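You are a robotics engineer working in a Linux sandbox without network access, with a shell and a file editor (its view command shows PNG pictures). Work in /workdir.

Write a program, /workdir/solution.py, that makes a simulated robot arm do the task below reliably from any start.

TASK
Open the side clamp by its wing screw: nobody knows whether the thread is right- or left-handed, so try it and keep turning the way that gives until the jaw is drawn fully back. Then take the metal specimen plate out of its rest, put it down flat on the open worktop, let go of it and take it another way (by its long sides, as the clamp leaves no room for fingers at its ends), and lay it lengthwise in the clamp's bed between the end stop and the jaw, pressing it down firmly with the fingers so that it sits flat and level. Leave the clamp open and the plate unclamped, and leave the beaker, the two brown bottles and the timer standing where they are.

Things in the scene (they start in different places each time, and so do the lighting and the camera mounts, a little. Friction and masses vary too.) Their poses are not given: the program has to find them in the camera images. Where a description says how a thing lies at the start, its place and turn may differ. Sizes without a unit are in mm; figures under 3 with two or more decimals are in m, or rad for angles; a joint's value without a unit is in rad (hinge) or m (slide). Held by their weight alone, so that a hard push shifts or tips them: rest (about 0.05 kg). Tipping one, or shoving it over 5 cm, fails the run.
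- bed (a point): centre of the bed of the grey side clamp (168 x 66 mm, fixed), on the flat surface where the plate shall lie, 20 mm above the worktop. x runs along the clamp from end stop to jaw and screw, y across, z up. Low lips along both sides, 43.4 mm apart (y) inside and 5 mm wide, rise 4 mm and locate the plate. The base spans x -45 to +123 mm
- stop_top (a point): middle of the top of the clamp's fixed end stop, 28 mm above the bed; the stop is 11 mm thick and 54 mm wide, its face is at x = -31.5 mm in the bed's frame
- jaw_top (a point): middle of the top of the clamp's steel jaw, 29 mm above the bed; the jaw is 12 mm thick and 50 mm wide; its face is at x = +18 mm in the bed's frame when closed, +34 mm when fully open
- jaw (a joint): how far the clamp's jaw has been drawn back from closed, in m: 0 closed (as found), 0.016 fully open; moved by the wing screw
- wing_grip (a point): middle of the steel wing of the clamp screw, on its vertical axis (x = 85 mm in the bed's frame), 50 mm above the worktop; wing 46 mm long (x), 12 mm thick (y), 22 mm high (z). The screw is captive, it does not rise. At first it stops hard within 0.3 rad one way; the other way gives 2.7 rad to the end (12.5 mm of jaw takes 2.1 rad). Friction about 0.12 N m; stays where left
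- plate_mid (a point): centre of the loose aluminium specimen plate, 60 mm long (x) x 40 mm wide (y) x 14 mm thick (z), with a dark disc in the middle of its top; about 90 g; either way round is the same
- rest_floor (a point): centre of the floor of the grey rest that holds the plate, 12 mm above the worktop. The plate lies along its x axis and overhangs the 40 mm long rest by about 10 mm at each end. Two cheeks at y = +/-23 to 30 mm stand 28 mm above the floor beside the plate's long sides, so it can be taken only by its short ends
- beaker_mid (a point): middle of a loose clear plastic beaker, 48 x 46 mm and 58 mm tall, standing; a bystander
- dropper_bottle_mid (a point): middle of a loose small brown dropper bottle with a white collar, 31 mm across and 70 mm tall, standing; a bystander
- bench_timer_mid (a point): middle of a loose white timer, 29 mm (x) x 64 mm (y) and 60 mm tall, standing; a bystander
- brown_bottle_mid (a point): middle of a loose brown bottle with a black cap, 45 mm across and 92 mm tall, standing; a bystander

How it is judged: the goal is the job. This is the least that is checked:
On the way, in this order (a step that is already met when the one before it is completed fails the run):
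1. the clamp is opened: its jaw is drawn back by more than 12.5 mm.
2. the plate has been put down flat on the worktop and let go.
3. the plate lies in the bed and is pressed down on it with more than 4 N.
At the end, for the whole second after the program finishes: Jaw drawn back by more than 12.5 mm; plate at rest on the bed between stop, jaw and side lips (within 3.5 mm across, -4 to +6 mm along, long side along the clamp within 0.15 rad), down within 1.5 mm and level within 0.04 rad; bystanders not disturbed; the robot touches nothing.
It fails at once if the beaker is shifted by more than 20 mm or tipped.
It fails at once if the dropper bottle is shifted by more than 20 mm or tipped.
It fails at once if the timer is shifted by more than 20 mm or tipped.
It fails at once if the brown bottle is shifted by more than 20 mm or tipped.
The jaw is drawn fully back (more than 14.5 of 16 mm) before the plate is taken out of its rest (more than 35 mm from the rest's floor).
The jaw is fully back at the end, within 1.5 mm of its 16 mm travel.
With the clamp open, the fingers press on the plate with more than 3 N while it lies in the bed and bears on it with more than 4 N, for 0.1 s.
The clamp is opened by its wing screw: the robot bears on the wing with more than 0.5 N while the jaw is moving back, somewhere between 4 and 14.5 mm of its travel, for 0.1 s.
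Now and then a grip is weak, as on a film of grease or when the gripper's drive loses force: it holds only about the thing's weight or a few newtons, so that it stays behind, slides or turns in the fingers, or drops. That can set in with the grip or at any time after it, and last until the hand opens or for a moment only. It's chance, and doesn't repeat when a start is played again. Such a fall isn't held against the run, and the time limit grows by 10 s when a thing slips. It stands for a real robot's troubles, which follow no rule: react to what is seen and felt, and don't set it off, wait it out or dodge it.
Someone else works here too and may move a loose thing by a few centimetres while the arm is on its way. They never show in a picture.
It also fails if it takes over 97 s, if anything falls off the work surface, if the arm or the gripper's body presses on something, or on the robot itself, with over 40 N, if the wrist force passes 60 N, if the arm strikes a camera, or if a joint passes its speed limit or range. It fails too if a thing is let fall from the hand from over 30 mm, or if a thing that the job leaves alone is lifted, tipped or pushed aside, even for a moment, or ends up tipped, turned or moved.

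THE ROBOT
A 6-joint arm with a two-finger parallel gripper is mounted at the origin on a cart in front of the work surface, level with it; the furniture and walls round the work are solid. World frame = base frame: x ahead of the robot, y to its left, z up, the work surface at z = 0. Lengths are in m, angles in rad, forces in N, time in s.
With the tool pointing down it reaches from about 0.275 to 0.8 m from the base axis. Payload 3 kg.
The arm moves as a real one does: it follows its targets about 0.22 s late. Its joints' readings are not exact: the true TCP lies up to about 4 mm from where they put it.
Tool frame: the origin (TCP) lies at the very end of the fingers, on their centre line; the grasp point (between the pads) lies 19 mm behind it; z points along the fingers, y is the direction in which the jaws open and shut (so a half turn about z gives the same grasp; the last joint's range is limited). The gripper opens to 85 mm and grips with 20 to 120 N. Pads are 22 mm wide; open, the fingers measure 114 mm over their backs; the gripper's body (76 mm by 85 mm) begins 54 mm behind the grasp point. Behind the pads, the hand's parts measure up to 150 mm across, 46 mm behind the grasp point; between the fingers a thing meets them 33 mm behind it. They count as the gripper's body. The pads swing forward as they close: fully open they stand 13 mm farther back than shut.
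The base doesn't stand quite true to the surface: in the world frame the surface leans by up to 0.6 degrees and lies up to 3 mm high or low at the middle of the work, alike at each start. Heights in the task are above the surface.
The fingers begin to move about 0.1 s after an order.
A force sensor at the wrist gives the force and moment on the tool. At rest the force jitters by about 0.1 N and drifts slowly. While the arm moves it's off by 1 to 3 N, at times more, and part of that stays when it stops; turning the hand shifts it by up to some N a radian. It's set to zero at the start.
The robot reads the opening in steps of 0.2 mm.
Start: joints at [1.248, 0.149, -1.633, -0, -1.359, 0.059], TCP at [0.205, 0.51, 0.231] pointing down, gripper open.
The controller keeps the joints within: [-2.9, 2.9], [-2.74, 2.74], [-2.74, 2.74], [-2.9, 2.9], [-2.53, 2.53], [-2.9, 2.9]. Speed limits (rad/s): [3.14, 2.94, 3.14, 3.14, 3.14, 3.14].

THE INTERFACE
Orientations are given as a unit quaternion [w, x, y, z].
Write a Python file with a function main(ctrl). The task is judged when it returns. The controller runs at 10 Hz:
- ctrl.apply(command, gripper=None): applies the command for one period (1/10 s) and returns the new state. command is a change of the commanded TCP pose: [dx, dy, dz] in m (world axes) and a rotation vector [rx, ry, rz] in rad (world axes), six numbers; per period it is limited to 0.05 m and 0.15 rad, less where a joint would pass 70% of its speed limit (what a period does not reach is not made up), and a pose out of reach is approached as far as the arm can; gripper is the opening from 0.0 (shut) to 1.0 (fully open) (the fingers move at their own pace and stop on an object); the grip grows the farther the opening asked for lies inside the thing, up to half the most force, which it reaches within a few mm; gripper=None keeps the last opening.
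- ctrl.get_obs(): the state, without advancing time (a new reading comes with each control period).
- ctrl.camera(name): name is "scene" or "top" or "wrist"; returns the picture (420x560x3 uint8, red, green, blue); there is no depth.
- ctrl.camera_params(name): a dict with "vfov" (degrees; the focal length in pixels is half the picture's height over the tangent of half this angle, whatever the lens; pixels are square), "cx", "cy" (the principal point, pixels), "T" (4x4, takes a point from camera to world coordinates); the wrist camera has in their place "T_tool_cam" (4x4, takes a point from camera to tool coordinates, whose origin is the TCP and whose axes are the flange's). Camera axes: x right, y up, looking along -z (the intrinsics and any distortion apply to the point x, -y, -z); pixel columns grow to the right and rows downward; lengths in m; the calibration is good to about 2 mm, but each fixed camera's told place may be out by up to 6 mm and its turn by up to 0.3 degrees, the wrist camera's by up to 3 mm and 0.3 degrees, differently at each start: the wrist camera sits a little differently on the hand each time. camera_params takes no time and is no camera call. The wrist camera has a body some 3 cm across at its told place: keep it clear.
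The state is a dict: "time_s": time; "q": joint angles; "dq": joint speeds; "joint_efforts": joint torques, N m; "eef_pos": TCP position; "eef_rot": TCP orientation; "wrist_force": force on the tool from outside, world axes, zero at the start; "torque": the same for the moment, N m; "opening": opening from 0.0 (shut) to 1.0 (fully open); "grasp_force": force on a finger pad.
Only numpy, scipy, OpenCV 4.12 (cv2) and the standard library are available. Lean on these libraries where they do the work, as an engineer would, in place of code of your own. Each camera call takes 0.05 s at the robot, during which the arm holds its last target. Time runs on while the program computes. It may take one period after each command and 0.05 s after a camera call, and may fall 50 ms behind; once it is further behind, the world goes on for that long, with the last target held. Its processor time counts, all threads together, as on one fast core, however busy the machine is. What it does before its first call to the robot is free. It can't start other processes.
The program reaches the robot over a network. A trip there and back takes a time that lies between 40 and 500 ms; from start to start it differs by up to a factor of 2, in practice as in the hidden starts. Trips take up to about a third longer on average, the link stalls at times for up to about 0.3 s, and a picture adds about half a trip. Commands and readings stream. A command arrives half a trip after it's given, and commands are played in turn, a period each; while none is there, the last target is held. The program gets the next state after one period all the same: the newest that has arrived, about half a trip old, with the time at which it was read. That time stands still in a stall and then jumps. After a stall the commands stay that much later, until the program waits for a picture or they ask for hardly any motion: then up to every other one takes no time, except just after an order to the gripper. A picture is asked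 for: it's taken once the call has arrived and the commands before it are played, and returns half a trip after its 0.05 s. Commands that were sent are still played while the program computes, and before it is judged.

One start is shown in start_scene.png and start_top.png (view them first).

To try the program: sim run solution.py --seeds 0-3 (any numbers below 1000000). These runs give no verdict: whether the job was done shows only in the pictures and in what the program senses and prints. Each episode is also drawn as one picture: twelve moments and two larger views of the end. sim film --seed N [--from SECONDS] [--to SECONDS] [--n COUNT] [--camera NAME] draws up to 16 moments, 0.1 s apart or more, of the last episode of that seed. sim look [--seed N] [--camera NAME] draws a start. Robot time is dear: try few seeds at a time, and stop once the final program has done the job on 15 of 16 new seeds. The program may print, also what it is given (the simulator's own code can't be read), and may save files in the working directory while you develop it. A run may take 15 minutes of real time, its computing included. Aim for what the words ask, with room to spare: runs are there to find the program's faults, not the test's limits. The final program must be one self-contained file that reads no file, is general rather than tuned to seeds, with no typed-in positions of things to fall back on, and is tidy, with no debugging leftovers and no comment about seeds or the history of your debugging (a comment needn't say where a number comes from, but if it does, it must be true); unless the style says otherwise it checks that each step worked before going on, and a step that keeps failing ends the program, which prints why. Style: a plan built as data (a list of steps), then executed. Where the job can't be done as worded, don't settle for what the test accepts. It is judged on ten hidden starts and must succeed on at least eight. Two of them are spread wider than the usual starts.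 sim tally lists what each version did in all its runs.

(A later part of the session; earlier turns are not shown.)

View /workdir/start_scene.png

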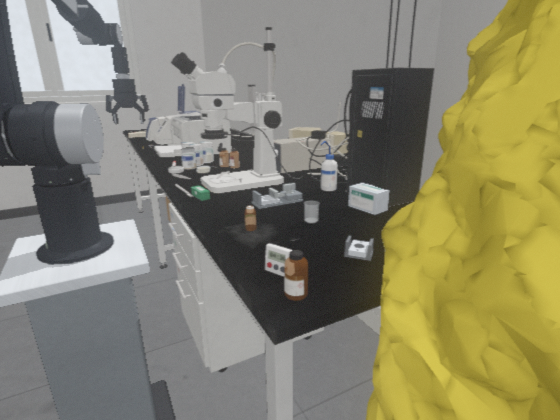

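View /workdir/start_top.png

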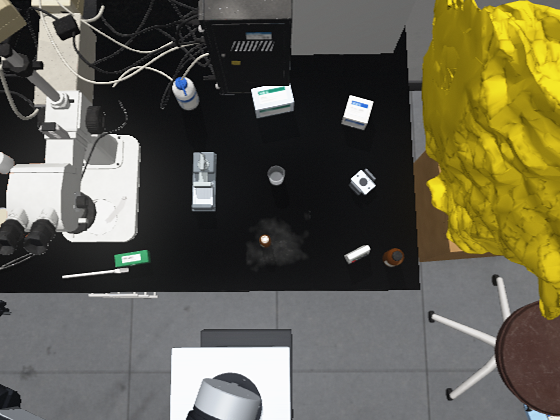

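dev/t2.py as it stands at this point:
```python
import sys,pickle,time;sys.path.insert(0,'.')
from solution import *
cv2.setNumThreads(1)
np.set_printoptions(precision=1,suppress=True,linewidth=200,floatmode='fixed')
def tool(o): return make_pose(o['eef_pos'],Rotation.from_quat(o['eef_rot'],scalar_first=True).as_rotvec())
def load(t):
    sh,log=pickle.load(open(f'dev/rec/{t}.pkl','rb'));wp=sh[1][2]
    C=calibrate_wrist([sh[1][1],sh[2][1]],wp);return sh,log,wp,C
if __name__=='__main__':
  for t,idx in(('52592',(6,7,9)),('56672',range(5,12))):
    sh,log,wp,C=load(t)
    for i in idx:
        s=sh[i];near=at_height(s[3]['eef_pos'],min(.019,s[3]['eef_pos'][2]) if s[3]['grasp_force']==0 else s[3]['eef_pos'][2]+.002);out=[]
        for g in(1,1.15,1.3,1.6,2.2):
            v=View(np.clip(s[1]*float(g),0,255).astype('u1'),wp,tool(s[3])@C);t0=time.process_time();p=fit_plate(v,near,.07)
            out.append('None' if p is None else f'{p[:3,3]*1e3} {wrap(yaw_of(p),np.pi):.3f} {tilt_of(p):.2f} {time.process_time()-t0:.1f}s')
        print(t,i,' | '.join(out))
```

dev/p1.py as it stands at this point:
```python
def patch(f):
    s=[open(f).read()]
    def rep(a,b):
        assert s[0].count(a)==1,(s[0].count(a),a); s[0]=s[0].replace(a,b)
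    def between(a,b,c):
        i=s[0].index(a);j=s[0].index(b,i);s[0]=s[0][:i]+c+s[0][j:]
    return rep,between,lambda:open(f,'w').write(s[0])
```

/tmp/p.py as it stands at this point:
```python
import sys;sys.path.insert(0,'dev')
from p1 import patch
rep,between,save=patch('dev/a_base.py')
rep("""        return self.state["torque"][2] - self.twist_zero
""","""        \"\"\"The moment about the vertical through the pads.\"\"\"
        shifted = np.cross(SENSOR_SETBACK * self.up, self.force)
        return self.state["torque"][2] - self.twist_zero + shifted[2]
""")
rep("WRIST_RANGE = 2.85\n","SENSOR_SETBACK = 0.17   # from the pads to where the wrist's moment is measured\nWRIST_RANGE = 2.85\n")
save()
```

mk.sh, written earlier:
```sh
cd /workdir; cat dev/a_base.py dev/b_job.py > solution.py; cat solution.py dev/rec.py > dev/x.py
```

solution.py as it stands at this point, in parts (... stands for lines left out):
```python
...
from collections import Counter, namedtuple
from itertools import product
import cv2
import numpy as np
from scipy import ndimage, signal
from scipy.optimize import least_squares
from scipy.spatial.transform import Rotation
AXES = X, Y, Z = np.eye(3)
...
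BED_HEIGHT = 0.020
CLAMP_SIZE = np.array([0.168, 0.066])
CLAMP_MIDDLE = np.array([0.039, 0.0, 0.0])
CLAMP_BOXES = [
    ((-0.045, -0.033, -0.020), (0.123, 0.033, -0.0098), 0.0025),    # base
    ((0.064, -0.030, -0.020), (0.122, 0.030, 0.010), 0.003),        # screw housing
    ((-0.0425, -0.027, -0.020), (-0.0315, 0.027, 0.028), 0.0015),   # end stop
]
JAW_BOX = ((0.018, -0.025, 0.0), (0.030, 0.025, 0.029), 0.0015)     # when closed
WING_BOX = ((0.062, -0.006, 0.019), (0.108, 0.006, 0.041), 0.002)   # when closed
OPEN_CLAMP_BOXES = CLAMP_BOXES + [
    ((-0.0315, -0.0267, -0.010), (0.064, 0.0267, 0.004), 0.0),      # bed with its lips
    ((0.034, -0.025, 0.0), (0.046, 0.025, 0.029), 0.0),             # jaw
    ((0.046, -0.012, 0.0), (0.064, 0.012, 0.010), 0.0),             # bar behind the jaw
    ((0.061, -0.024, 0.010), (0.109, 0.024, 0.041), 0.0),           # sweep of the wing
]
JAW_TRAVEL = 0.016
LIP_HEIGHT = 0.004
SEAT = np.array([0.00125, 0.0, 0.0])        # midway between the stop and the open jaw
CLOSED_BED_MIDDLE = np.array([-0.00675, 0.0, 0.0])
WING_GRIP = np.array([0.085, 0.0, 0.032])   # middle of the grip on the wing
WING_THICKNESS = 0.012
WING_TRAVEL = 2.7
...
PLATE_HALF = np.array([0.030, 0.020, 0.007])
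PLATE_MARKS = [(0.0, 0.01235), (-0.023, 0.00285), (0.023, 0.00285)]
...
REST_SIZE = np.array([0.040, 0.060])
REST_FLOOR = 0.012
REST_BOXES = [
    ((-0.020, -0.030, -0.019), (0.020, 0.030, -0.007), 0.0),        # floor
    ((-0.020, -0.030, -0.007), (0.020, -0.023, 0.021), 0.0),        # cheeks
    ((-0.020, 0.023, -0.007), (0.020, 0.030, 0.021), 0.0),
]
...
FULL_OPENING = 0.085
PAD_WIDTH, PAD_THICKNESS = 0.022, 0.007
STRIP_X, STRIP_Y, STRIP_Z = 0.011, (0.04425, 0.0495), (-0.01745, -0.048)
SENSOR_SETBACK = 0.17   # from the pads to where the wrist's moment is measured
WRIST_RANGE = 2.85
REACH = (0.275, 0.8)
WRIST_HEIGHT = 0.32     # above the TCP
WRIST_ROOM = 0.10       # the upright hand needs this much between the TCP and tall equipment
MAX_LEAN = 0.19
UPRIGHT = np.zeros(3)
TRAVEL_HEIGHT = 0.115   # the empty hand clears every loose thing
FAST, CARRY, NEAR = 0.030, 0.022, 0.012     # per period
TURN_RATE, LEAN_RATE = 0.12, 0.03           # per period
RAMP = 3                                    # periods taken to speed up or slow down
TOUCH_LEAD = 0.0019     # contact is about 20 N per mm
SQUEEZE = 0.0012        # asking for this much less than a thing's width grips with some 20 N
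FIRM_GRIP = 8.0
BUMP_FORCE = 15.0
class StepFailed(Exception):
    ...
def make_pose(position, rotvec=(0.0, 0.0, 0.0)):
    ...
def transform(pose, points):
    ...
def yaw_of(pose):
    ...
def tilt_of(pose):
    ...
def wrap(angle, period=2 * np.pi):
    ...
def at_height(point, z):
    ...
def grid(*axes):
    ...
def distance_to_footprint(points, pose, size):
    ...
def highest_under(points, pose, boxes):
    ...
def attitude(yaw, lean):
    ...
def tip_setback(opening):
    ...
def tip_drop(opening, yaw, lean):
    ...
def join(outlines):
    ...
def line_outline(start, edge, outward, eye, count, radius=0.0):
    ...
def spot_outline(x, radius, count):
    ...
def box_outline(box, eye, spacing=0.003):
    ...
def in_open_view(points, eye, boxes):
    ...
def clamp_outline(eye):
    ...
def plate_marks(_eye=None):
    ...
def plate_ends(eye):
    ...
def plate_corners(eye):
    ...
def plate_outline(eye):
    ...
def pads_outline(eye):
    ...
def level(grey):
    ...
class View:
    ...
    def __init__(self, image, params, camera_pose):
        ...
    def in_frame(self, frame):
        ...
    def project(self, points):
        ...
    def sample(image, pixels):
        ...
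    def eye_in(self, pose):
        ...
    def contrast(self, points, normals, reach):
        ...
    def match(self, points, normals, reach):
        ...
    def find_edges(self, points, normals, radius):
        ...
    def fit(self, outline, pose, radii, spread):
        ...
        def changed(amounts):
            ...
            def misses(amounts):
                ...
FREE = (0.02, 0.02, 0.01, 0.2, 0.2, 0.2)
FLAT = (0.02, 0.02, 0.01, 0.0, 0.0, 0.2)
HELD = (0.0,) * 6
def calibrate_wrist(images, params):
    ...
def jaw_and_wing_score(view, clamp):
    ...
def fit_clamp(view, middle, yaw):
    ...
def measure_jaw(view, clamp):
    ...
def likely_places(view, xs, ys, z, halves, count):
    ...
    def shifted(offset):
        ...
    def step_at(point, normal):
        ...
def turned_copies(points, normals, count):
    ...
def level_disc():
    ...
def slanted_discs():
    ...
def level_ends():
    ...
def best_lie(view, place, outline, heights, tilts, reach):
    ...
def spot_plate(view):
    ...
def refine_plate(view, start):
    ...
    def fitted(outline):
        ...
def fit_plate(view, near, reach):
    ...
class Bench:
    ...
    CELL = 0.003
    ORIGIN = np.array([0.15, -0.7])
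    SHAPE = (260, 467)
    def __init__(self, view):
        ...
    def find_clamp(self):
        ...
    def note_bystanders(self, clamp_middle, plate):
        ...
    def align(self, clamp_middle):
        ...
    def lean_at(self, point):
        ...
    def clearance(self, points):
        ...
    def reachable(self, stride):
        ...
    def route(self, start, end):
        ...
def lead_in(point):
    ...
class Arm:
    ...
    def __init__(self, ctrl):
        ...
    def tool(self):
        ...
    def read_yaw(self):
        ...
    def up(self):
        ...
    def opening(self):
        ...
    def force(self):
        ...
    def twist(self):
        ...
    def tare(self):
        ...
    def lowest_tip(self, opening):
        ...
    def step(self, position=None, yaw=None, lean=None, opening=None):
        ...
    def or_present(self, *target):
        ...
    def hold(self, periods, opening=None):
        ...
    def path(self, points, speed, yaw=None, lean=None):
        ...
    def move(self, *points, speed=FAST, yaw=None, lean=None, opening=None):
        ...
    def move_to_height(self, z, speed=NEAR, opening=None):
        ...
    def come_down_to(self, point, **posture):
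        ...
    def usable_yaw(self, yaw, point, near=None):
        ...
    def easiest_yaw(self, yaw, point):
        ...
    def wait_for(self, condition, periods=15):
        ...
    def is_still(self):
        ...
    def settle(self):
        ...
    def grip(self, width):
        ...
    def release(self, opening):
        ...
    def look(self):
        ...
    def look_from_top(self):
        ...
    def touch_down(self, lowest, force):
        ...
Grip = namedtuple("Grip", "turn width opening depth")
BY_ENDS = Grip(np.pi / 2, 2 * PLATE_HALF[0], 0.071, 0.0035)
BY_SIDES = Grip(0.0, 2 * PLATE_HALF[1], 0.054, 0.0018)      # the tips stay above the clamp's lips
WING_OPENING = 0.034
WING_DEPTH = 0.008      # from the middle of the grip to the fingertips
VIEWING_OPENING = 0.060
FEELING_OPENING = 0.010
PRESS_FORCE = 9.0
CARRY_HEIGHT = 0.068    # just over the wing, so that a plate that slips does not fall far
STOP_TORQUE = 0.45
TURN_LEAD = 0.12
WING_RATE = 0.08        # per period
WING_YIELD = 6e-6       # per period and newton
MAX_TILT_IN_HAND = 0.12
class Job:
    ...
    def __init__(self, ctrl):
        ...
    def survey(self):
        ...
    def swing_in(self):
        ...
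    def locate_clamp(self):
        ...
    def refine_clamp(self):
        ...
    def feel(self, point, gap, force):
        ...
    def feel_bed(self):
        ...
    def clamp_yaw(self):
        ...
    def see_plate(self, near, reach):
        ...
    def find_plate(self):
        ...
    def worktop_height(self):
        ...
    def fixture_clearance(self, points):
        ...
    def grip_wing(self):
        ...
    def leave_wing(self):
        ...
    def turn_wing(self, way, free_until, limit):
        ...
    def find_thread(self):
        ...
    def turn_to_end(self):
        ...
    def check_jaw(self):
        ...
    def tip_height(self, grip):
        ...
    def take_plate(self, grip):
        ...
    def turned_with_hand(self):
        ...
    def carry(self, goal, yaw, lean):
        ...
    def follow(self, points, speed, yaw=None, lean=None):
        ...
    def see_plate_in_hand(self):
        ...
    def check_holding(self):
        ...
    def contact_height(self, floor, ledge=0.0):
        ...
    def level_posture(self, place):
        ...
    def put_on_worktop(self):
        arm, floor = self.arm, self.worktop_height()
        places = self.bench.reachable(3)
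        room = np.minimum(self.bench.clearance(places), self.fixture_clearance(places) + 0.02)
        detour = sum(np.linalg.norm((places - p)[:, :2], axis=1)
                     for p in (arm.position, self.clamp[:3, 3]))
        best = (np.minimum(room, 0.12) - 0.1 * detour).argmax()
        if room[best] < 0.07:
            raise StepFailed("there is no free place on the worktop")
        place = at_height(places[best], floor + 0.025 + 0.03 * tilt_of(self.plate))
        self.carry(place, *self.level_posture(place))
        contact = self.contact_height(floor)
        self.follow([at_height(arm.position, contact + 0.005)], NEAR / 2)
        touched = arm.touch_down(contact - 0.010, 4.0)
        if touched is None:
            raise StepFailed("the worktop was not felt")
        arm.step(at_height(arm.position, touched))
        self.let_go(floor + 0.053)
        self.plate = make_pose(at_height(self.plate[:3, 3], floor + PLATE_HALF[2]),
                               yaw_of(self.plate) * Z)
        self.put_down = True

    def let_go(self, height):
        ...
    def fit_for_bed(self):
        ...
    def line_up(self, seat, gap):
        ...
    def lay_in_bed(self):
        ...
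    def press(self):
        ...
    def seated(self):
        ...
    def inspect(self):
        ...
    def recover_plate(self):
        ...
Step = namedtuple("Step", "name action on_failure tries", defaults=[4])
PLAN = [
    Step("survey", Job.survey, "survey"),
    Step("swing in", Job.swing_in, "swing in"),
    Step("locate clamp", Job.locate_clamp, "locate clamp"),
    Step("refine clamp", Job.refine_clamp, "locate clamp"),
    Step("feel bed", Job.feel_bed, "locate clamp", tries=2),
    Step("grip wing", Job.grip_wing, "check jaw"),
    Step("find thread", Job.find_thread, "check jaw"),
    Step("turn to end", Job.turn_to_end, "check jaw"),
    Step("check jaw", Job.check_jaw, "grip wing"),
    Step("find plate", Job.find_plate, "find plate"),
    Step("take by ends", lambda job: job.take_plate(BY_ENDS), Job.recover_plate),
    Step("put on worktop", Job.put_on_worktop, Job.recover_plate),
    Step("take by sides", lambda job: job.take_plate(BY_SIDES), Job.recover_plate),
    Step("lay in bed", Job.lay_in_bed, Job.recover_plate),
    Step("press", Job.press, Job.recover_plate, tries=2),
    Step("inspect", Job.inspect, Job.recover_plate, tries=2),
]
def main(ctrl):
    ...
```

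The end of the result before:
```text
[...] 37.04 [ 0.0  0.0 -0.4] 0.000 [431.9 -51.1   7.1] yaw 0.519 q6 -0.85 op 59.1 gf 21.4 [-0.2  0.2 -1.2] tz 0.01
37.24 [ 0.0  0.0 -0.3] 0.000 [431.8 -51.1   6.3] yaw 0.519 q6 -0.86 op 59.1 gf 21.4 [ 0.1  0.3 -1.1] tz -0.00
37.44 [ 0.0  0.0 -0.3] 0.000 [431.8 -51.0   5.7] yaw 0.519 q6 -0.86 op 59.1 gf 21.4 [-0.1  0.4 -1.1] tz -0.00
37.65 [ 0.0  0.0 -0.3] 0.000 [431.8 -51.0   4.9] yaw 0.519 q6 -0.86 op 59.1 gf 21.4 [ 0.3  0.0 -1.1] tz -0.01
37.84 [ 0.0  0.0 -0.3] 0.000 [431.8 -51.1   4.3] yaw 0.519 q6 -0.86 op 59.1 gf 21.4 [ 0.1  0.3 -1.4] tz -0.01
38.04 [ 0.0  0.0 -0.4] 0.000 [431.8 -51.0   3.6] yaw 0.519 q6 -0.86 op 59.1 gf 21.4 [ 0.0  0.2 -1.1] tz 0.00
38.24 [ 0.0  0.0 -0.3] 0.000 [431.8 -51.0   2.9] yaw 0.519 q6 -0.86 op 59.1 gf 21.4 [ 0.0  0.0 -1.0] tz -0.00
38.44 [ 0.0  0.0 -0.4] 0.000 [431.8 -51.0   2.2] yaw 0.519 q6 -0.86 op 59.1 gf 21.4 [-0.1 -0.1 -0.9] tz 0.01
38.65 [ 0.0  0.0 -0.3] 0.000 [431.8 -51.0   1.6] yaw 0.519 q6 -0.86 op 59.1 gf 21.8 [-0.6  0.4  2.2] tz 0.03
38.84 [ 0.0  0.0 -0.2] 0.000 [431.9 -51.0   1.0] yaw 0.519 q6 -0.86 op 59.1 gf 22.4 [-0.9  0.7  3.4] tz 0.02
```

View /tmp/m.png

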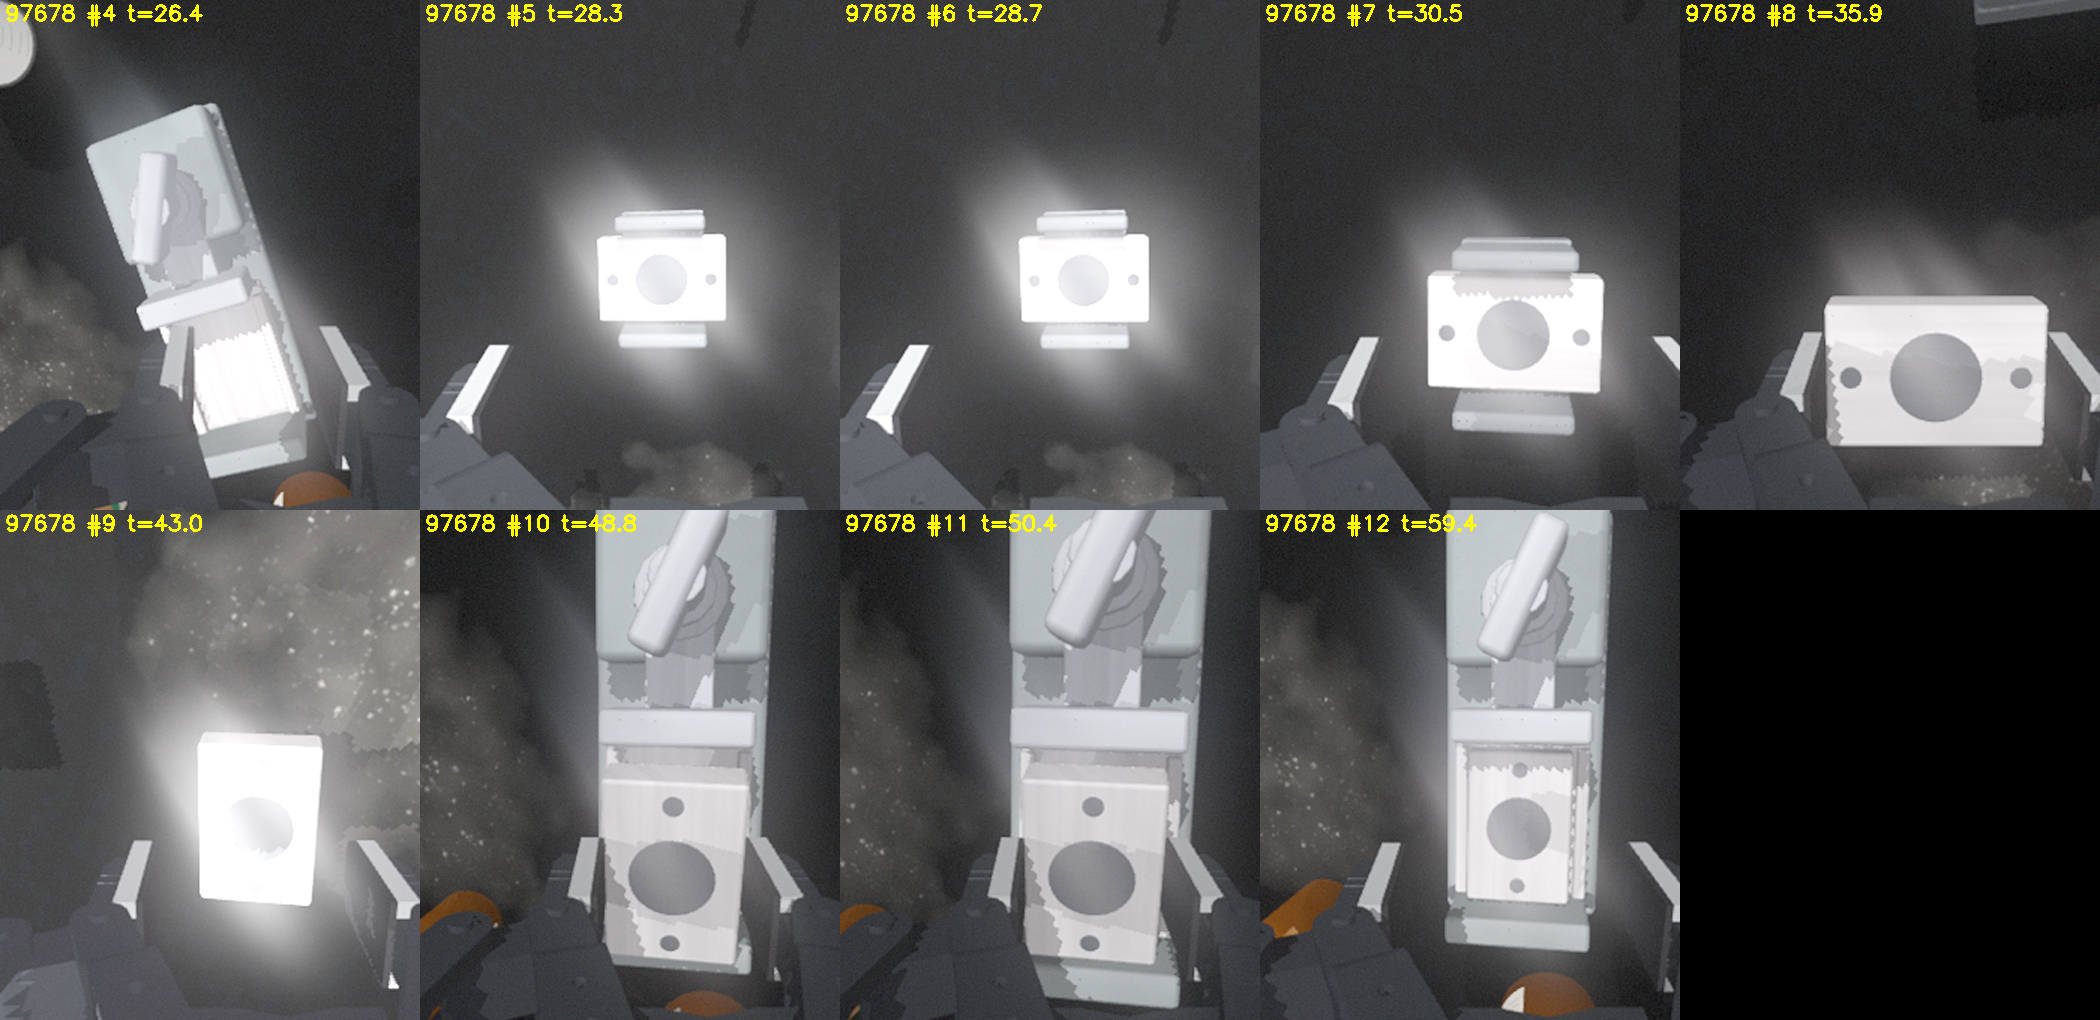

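```bash
cd /workdir && cat > dev/t26.py <<'E'
import sys;sys.path.insert(0,'dev')
from t2 import *
np.set_printoptions(precision=2)
for t in sys.argv[1:]:
    sh,log,wp,C=load(t)
    for s in sh:
        if s[0]=='wrist' and s[3]['grasp_force']>5:
            T=tool(s[3]);v=View(s[1],wp,T@C);p=fit_plate(v,s[3]['eef_pos']+[0,0,.005],.03)
            p,a=v.fit(plate_marks,p,(3,2,2),FREE)
            print(t,'%.1f'%s[3]['time_s'],'world up in tool',T[2,:2],'plate normal in tool',(T[:3,:3].T@p[:3,2])[:2],'tilt %.2f'%tilt_of(p),a)
E
python3 dev/t26.py 97678 83569 02887 60624
```

```text
97678 35.9 world up in tool [ 0.15 -0.10] plate normal in tool [ 0.16 -0.01] tilt 0.09 1.0
97678 48.8 world up in tool [ 0.12 -0.13] plate normal in tool [-0.12 -0.14] tilt 0.23 1.0
97678 50.4 world up in tool [ 0.12 -0.13] plate normal in tool [-0.12 -0.14] tilt 0.24 1.0
83569 36.5 world up in tool [-0.16 -0.08] plate normal in tool [-0.15 -0.08] tilt 0.01 1.0
83569 49.1 world up in tool [ 0.07 -0.16] plate normal in tool [ 0.03 -0.16] tilt 0.03 1.0
83569 50.9 world up in tool [ 0.07 -0.17] plate normal in tool [ 0.03 -0.16] tilt 0.03 1.0
02887 30.9 world up in tool [-0.06 -0.02] plate normal in tool [-0.06 -0.02] tilt 0.00 1.0
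02887 45.4 world up in tool [0.00 0.00] plate normal in tool [ 0.00 -0.01] tilt 0.01 1.0
02887 47.1 world up in tool [0.00 0.00] plate normal in tool [-0.00 -0.00] tilt 0.00 1.0
60624 32.0 world up in tool [-0.00  0.00] plate normal in tool [ 0.02 -0.00] tilt 0.02 0.9821428571428571
60624 43.9 world up in tool [ 0.04 -0.12] plate normal in tool [-0.00 -0.00] tilt 0.13 1.0
60624 45.5 world up in tool [ 0.04 -0.12] plate normal in tool [ 0.00 -0.00] tilt 0.13 1.0
```

```bash
cd /workdir && cat > /tmp/p.py <<'E'
import sys;sys.path.insert(0,'dev')
from p1 import patch
rep,between,save=patch('dev/b_job.py')
rep("""        best = (np.minimum(room, 0.12) - 0.1 * detour).argmax()
""","""        ranked = np.argsort(0.1 * detour - np.minimum(room, 0.12))
        best = next(i for i in ranked if not self.bench.lean_at(places[i]).any())
""")
save()
E
python3 /tmp/p.py; sh dev/mk.sh; python3 -m pyflakes solution.py 2>&1 | head; awk 'length>100{print FILENAME": "FNR}' solution.py; sed -n '/^class Bench/,/^    def usable_yaw/p' solution.py; sed -n '/^class Job/,/^    def leave_wing/p' solution.py
```

```text
class Bench:
    """A map of what stands on the dark worktop, made from a picture of the top camera."""

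    CELL = 0.003
    ORIGIN = np.array([0.15, -0.7])
    SHAPE = (260, 467)

    def __init__(self, view):
        axes = [o + self.CELL * np.arange(n) for o, n in zip(self.ORIGIN, self.SHAPE)]
        self.places = grid(*axes, [BED_HEIGHT])[:, :, 0]
        colour = view.sample(view.image, view.project(self.places)).astype(int)
        grey = colour.mean(2).astype(np.uint8)
        sharp = cv2.morphologyEx(grey, cv2.MORPH_GRADIENT, np.ones((3, 3))) > 42
        # Dim parts count if their edge is sharp, which a stain's or a sheen's is not.
        taken = (grey > 100) | ((grey > 55) & sharp) | (np.ptp(colour, axis=2) > 30)
        self.taken = cv2.morphologyEx(taken.astype(np.uint8), cv2.MORPH_CLOSE, np.ones((3, 3))) > 0
        self.clamp_middle = self.bystander_distance = self.equipment = None

    def find_clamp(self):
        """The middle and axis of the place that is taken like the clamp and free all round."""
        radius = np.hypot(self.places[..., 0], self.places[..., 1])
        taken, span = self.taken.astype(np.float32), self.CELL * np.arange(-35, 36)
        offsets, found = grid(span, span, [0.0])[:, :, 0], []
        for yaw in np.arange(0, np.pi, 0.06):
            distance = distance_to_footprint(offsets, make_pose(0 * Z, yaw * Z), CLAMP_SIZE)
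            inside, rim = distance == 0, (distance > 0.003) & (distance < 0.012)
            template = np.float32(inside / inside.sum() - rim / rim.sum())
            scores = signal.fftconvolve(taken, template, "same")
            scores[(radius < REACH[0]) | (radius > REACH[1])] = 0
            found.append((scores.max(), yaw, scores.argmax()))
        score, yaw, cell = max(found)
        if score < 0.55:
            raise StepFailed("the top camera does not see the clamp")
        return self.places.reshape(-1, 3)[cell], yaw

    def note_bystanders(self, clamp_middle, plate):
        """Everything on the map but the clamp and the plate in its rest is to be kept clear of.

        Whatever is wider than any loose thing counts as tall equipment.
        """
        own = ((distance_to_footprint(self.places, clamp_middle, CLAMP_SIZE) < 0.012)
               | (distance_to_footprint(self.places, plate, 2 * PLATE_HALF[[0, 0]]) < 0.012))
        self.bystander_distance = self.CELL * ndimage.distance_transform_edt(~self.taken | own)
        wide = cv2.morphologyEx((self.taken & ~own).astype(np.uint8), cv2.MORPH_OPEN,
                                np.ones((29, 29)))
        self.equipment, self.clamp_middle = self.places[wide > 0], clamp_middle[:3, 3]

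    def align(self, clamp_middle):
        """Shift the map so that the clamp is where the wrist camera has found it."""
        shift = (clamp_middle - self.clamp_middle) * [1, 1, 0]
        self.places, self.equipment = self.places + shift, self.equipment + shift
        self.clamp_middle = clamp_middle

    def lean_at(self, point):
        """How the hand must lean at point for the wrist's housing to pass the tall equipment.

        The housing sticks out to the arm's left.  Returns a rotation vector.
        """
        offsets = (self.equipment - point) * [1, 1, 0]
        distances = np.linalg.norm(offsets, axis=1)
        near = (distances < WRIST_ROOM) & (offsets[:, 1] > 0) & (offsets[:, 0] > -0.03)
        if not near.any():
            return UPRIGHT
        axis = np.cross(offsets[near].mean(0), Z)
        angle = min((WRIST_ROOM - distances[near].min()) / WRIST_HEIGHT, MAX_LEAN)
        return angle * axis / np.linalg.norm(axis)

    def clearance(self, points):
        cells = np.moveaxis((points - self.places[0, 0])[..., :2] / self.CELL, -1, 0)
        return ndimage.map_coordinates(self.bystander_distance, cells, order=1)

    def reachable(self, stride):
        places = self.places[::stride, ::stride].reshape(-1, 3)
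        radius = np.hypot(places[:, 0], places[:, 1])
        return places[(radius > 0.37) & (radius < 0.70)]

    def route(self, start, end):
        """A via point that leads round the bystanders, and whether the way still passes close."""
        start, end = at_height(start, BED_HEIGHT), at_height(end, BED_HEIGHT)
        vias = np.vstack([(start + end) / 2, self.reachable(8)])
        share = np.linspace(0, 1, 16)[:, None, None]
        ways = np.concatenate([start + share * (vias - start), vias + share * (end - vias)])
        room = self.clearance(ways)
        strides = np.linalg.norm(np.diff(ways, axis=0), axis=2)
        best = (strides * (1 + (np.maximum(0, 0.11 - room[1:]) / 0.02) ** 2)).sum(0).argmin()
        needed = min(0.065, room[0, best] - 0.005, room[-1, best] - 0.005)
        return vias[best], room[:, best].min() < needed


# ---------------------------------------------------------------- the arm

def lead_in(point):
    """Where to start the last stretch down to a hover over point.

    A joint that has to reverse sticks for a moment and pulls the hand some millimetres off its
    line.  Arriving from above and a little farther out leaves every joint already turning the
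    way that a straight descent needs.
    """
    outward = at_height(point, 0.0) / np.hypot(point[0], point[1])
    return point + 0.003 * outward + 0.018 * Z


class Arm:
    """Moves the downward-pointing hand by position, yaw and lean, and takes pictures."""

    def __init__(self, ctrl):
        self.ctrl = ctrl
        self.state = ctrl.get_obs()
        self.wrist_params = ctrl.camera_params("wrist")
        self.wrist_mount = np.array(self.wrist_params["T_tool_cam"])
        self.position = np.array(self.state["eef_pos"])     # the target, as are yaw and lean
        self.yaw, self.lean = yaw_of(self.tool), UPRIGHT
        self.tare()

    @property
    def tool(self):
        turn = Rotation.from_quat(self.state["eef_rot"], scalar_first=True)
        return make_pose(self.state["eef_pos"], turn.as_rotvec())

    @property
    def read_yaw(self):
        upright = make_pose(0 * Z, -self.lean) @ self.tool
        return self.yaw + wrap(yaw_of(upright) - self.yaw)

    @property
    def up(self):
        """The direction from the fingertips to the wrist."""
        return Rotation.from_rotvec(self.lean).apply(Z)

    @property
    def opening(self):
        return self.state["opening"] * FULL_OPENING

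    @property
    def force(self):
        return self.state["wrist_force"] - self.force_zero

    @property
    def twist(self):
        """The moment about the vertical through the pads."""
        shifted = np.cross(SENSOR_SETBACK * self.up, self.force)
        return self.state["torque"][2] - self.twist_zero + shifted[2]

    def tare(self):
        self.force_zero = np.array(self.state["wrist_force"])
        self.twist_zero = self.state["torque"][2]

    def lowest_tip(self, opening):
        """How far above the TCP the lowest corner of the fingertips is."""
        return tip_setback(opening) - tip_drop(opening, self.yaw, self.lean)

    def step(self, position=None, yaw=None, lean=None, opening=None):
        position, yaw, lean = self.or_present(position, yaw, lean)
        turn = attitude(yaw, lean) * attitude(self.yaw, self.lean).inv()
        self.state = self.ctrl.apply(np.r_[position - self.position, turn.as_rotvec()],
                                     None if opening is None else opening / FULL_OPENING)
        self.position, self.yaw, self.lean = np.array(position), yaw, lean

    def or_present(self, *target):
        present = self.position, self.yaw, self.lean
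        return [old if new is None else new for new, old in zip(target, present)]

    def hold(self, periods, opening=None):
        for _ in range(periods):
            self.step(opening=opening)

    def path(self, points, speed, yaw=None, lean=None):
        """Targets (position, yaw, lean), one per period, through the points, corners rounded."""
        _, yaw, lean = self.or_present(None, yaw, lean)
        corners = np.array([self.position, *points])
        along = np.r_[0, np.cumsum(np.linalg.norm(np.diff(corners, axis=0), axis=1) + 1e-9)]
        count = 1 + int(max(along[-1] / speed, abs(yaw - self.yaw) / TURN_RATE,
                            np.linalg.norm(lean - self.lean) / LEAN_RATE))
        share = np.clip(np.arange(2 - RAMP, count + RAMP) / count, 0, 1)
        columns = [np.interp(share * along[-1], along, axis) for axis in corners.T]
        columns += [old + share * (new - old)
                    for old, new in zip(np.r_[self.yaw, self.lean], np.r_[yaw, lean])]
        rows = np.column_stack([np.convolve(c, np.ones(RAMP) / RAMP, "valid") for c in columns])
        return [(row[:3], row[3], row[4:]) for row in rows]

    def move(self, *points, speed=FAST, yaw=None, lean=None, opening=None):
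        for target in self.path(points, speed, yaw, lean):
            self.step(*target, opening)

    def move_to_height(self, z, speed=NEAR, opening=None):
        self.move(at_height(self.position, z), speed=speed, opening=opening)

    def come_down_to(self, point, **posture):
        self.move(lead_in(point), **posture)
        self.move(point, speed=NEAR)

    def usable_yaw(self, yaw, point, near=None):
class Job:
    """What is known of the scene, and the actions that the plan is made of."""

    def __init__(self, ctrl):
        self.arm = Arm(ctrl)
        self.bench = None
        self.clamp = None           # pose of the bed
        self.plate = None           # pose in which the plate was last seen
        self.rest = None            # pose of the plate as it lay in its rest
        self.grip = None
        self.gripped_at = None      # the hand's attitude when it gripped the plate
        self.in_hand = None         # from the TCP to the plate's middle while it is carried
        self.first_picture = None
        self.looks_at_clamp = 0
        self.wing_angle = 0.0       # from where it was found, anticlockwise
        self.thread = 0             # sign of the turn that opens the clamp, once known
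        self.tried_way = 0
        self.put_down = False

    # ---- finding things

    def survey(self):
        view = self.arm.look_from_top()
        self.bench = Bench(view)
        middle, yaw = self.bench.find_clamp()
        # Until the ends are told apart, take the bed to be at the end from which the wrist
        # camera sees the whole clamp.
        middle = make_pose(middle, self.arm.easiest_yaw(yaw, middle) * Z)
        self.clamp = middle @ make_pose(-CLAMP_MIDDLE)
        self.plate = spot_plate(view)
        self.bench.note_bystanders(middle, self.plate)

    def swing_in(self):
        """Come round close to the base, clear of the tall equipment on the bench."""
        arm, bed = self.arm, self.clamp[:3, 3]
        self.first_picture = arm.ctrl.camera("wrist")
        start, end = np.arctan2(arm.position[1], arm.position[0]), np.arctan2(bed[1], bed[0])
        angles = start + np.clip(end - start, [-0.3, -0.9], [0.3, 0.9])
        arc = [[0.35 * np.cos(a), 0.35 * np.sin(a), arm.position[2]] for a in angles]
        arm.move(*arc, at_height(bed, TRAVEL_HEIGHT), yaw=self.clamp_yaw(),
                 lean=self.bench.lean_at(bed), opening=FULL_OPENING)

    def locate_clamp(self):
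        arm = self.arm
        arm.move_to_height(TRAVEL_HEIGHT, opening=FULL_OPENING)
        if self.looks_at_clamp:     # a second try gets a fresh point of view
            back = (0.035 + 0.012 * self.looks_at_clamp) * attitude(arm.yaw, UPRIGHT).apply(X)
            arm.move(at_height(transform(self.clamp, CLAMP_MIDDLE) - back, TRAVEL_HEIGHT))
        self.looks_at_clamp += 1
        image = arm.look().image
        arm.wrist_mount = calibrate_wrist([self.first_picture, image], arm.wrist_params)
        view = View(image, arm.wrist_params, arm.tool @ arm.wrist_mount)
        self.clamp = fit_clamp(view, transform(self.clamp, CLAMP_MIDDLE), yaw_of(self.clamp))
        self.bench.align(transform(self.clamp, CLAMP_MIDDLE))

    def refine_clamp(self):
        """From close by, an error in the camera's aim counts for less."""
        arm, yaw = self.arm, self.clamp_yaw()
        ahead = 0.014 if np.cos(yaw - yaw_of(self.clamp)) > 0 else 0.066
        spot = transform(self.clamp, np.array([ahead, 0.0, 0.055]))
        arm.move(spot, yaw=yaw, lean=self.bench.lean_at(spot), opening=VIEWING_OPENING)
        pose, agreement = arm.look().fit(clamp_outline, self.clamp, (4, 2, 2), FLAT)
        if agreement < 0.7 or np.linalg.norm((pose - self.clamp)[:3, 3]) > 0.005:
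            raise StepFailed("the close picture does not bear out the clamp's pose")
        self.clamp = pose

    def feel(self, point, gap, force):
        """Touch down on point with the fingers nearly shut; returns the tips' height, or None."""
        arm = self.arm
        arm.move(at_height(lead_in(point), arm.position[2]), yaw=self.clamp_yaw(),
                 lean=self.bench.lean_at(self.clamp[:3, 3]), opening=FEELING_OPENING)
        arm.hold(3)
        tips = arm.lowest_tip(FEELING_OPENING)
        arm.come_down_to(point + (gap - tips) * Z)
        arm.settle()
        touched = arm.touch_down(point[2] - gap - tips, force)
        return None if touched is None else touched + tips

    def feel_bed(self):
        """Touch tells the bed's height more exactly than the pictures do."""
        height = self.feel(transform(self.clamp, CLOSED_BED_MIDDLE), 0.004, 4.0)
        self.arm.move_to_height(CARRY_HEIGHT + 0.01)
        if height is None:
            raise StepFailed("the bed was not felt where it was seen")
        self.clamp = make_pose((height - self.clamp[2, 3]) * Z) @ self.clamp

    def clamp_yaw(self):
        return self.arm.easiest_yaw(yaw_of(self.clamp), transform(self.clamp, CLAMP_MIDDLE))

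    def see_plate(self, near, reach):
        pose = fit_plate(self.arm.look(), near, reach)
        if pose is None:
            raise StepFailed("the wrist camera does not see the plate")
        self.plate = pose

    def find_plate(self):
        """Look for the plate round where it was last, from higher up if need be."""
        arm, near = self.arm, self.plate[:3, 3]
        yaw = arm.usable_yaw(yaw_of(self.plate) + BY_ENDS.turn, near) if self.rest is None else None
        for height, reach in ((TRAVEL_HEIGHT, 0.09), (0.22, 0.18)):
            arm.move(at_height(near, height), yaw=yaw, lean=self.bench.lean_at(near),
                     opening=FULL_OPENING)
            pose = fit_plate(arm.look(), near, reach)
            if pose is not None:
                self.plate = pose
                return
        raise StepFailed("the plate is not to be seen near where it was")

    def worktop_height(self):
        heights = [self.clamp[2, 3] - BED_HEIGHT, self.rest[2, 3] - PLATE_HALF[2] - REST_FLOOR]
        return np.mean(heights)

    def fixture_clearance(self, points):
        """Level distance to the clamp or the rest, whichever is nearer."""
        clamp = distance_to_footprint(points, self.clamp @ make_pose(CLAMP_MIDDLE), CLAMP_SIZE)
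        return np.minimum(clamp, distance_to_footprint(points, self.rest, REST_SIZE))

    # ---- the wing screw

    def grip_wing(self):
        """Once the thread is known, grip the way round that leaves the wrist room to turn."""
        arm, wing = self.arm, transform(self.clamp, WING_GRIP)
        yaw = self.clamp_yaw()
        if self.thread:
            options = yaw + self.wing_angle + np.pi * np.arange(-2, 3)
            wrist = arm.state["q"][5] - (options - arm.read_yaw)
            wrist += np.arctan2(wing[1], wing[0]) - np.arctan2(arm.position[1], arm.position[0])
            needed = WING_TRAVEL + 0.3 - abs(self.wing_angle)
            shortfall = np.maximum(0, needed - WRIST_RANGE - self.thread * wrist)
            cost = np.abs(options - arm.yaw) + 100 * shortfall
            yaw = options[np.where(np.abs(wrist) < WRIST_RANGE, cost, np.inf).argmin()]
        arm.come_down_to(wing + 0.015 * Z, yaw=yaw, lean=self.bench.lean_at(wing),
                         opening=WING_OPENING)
        arm.move(wing - WING_DEPTH * arm.up, speed=NEAR)
        arm.grip(WING_THICKNESS)

    def leave_wing(self):
```

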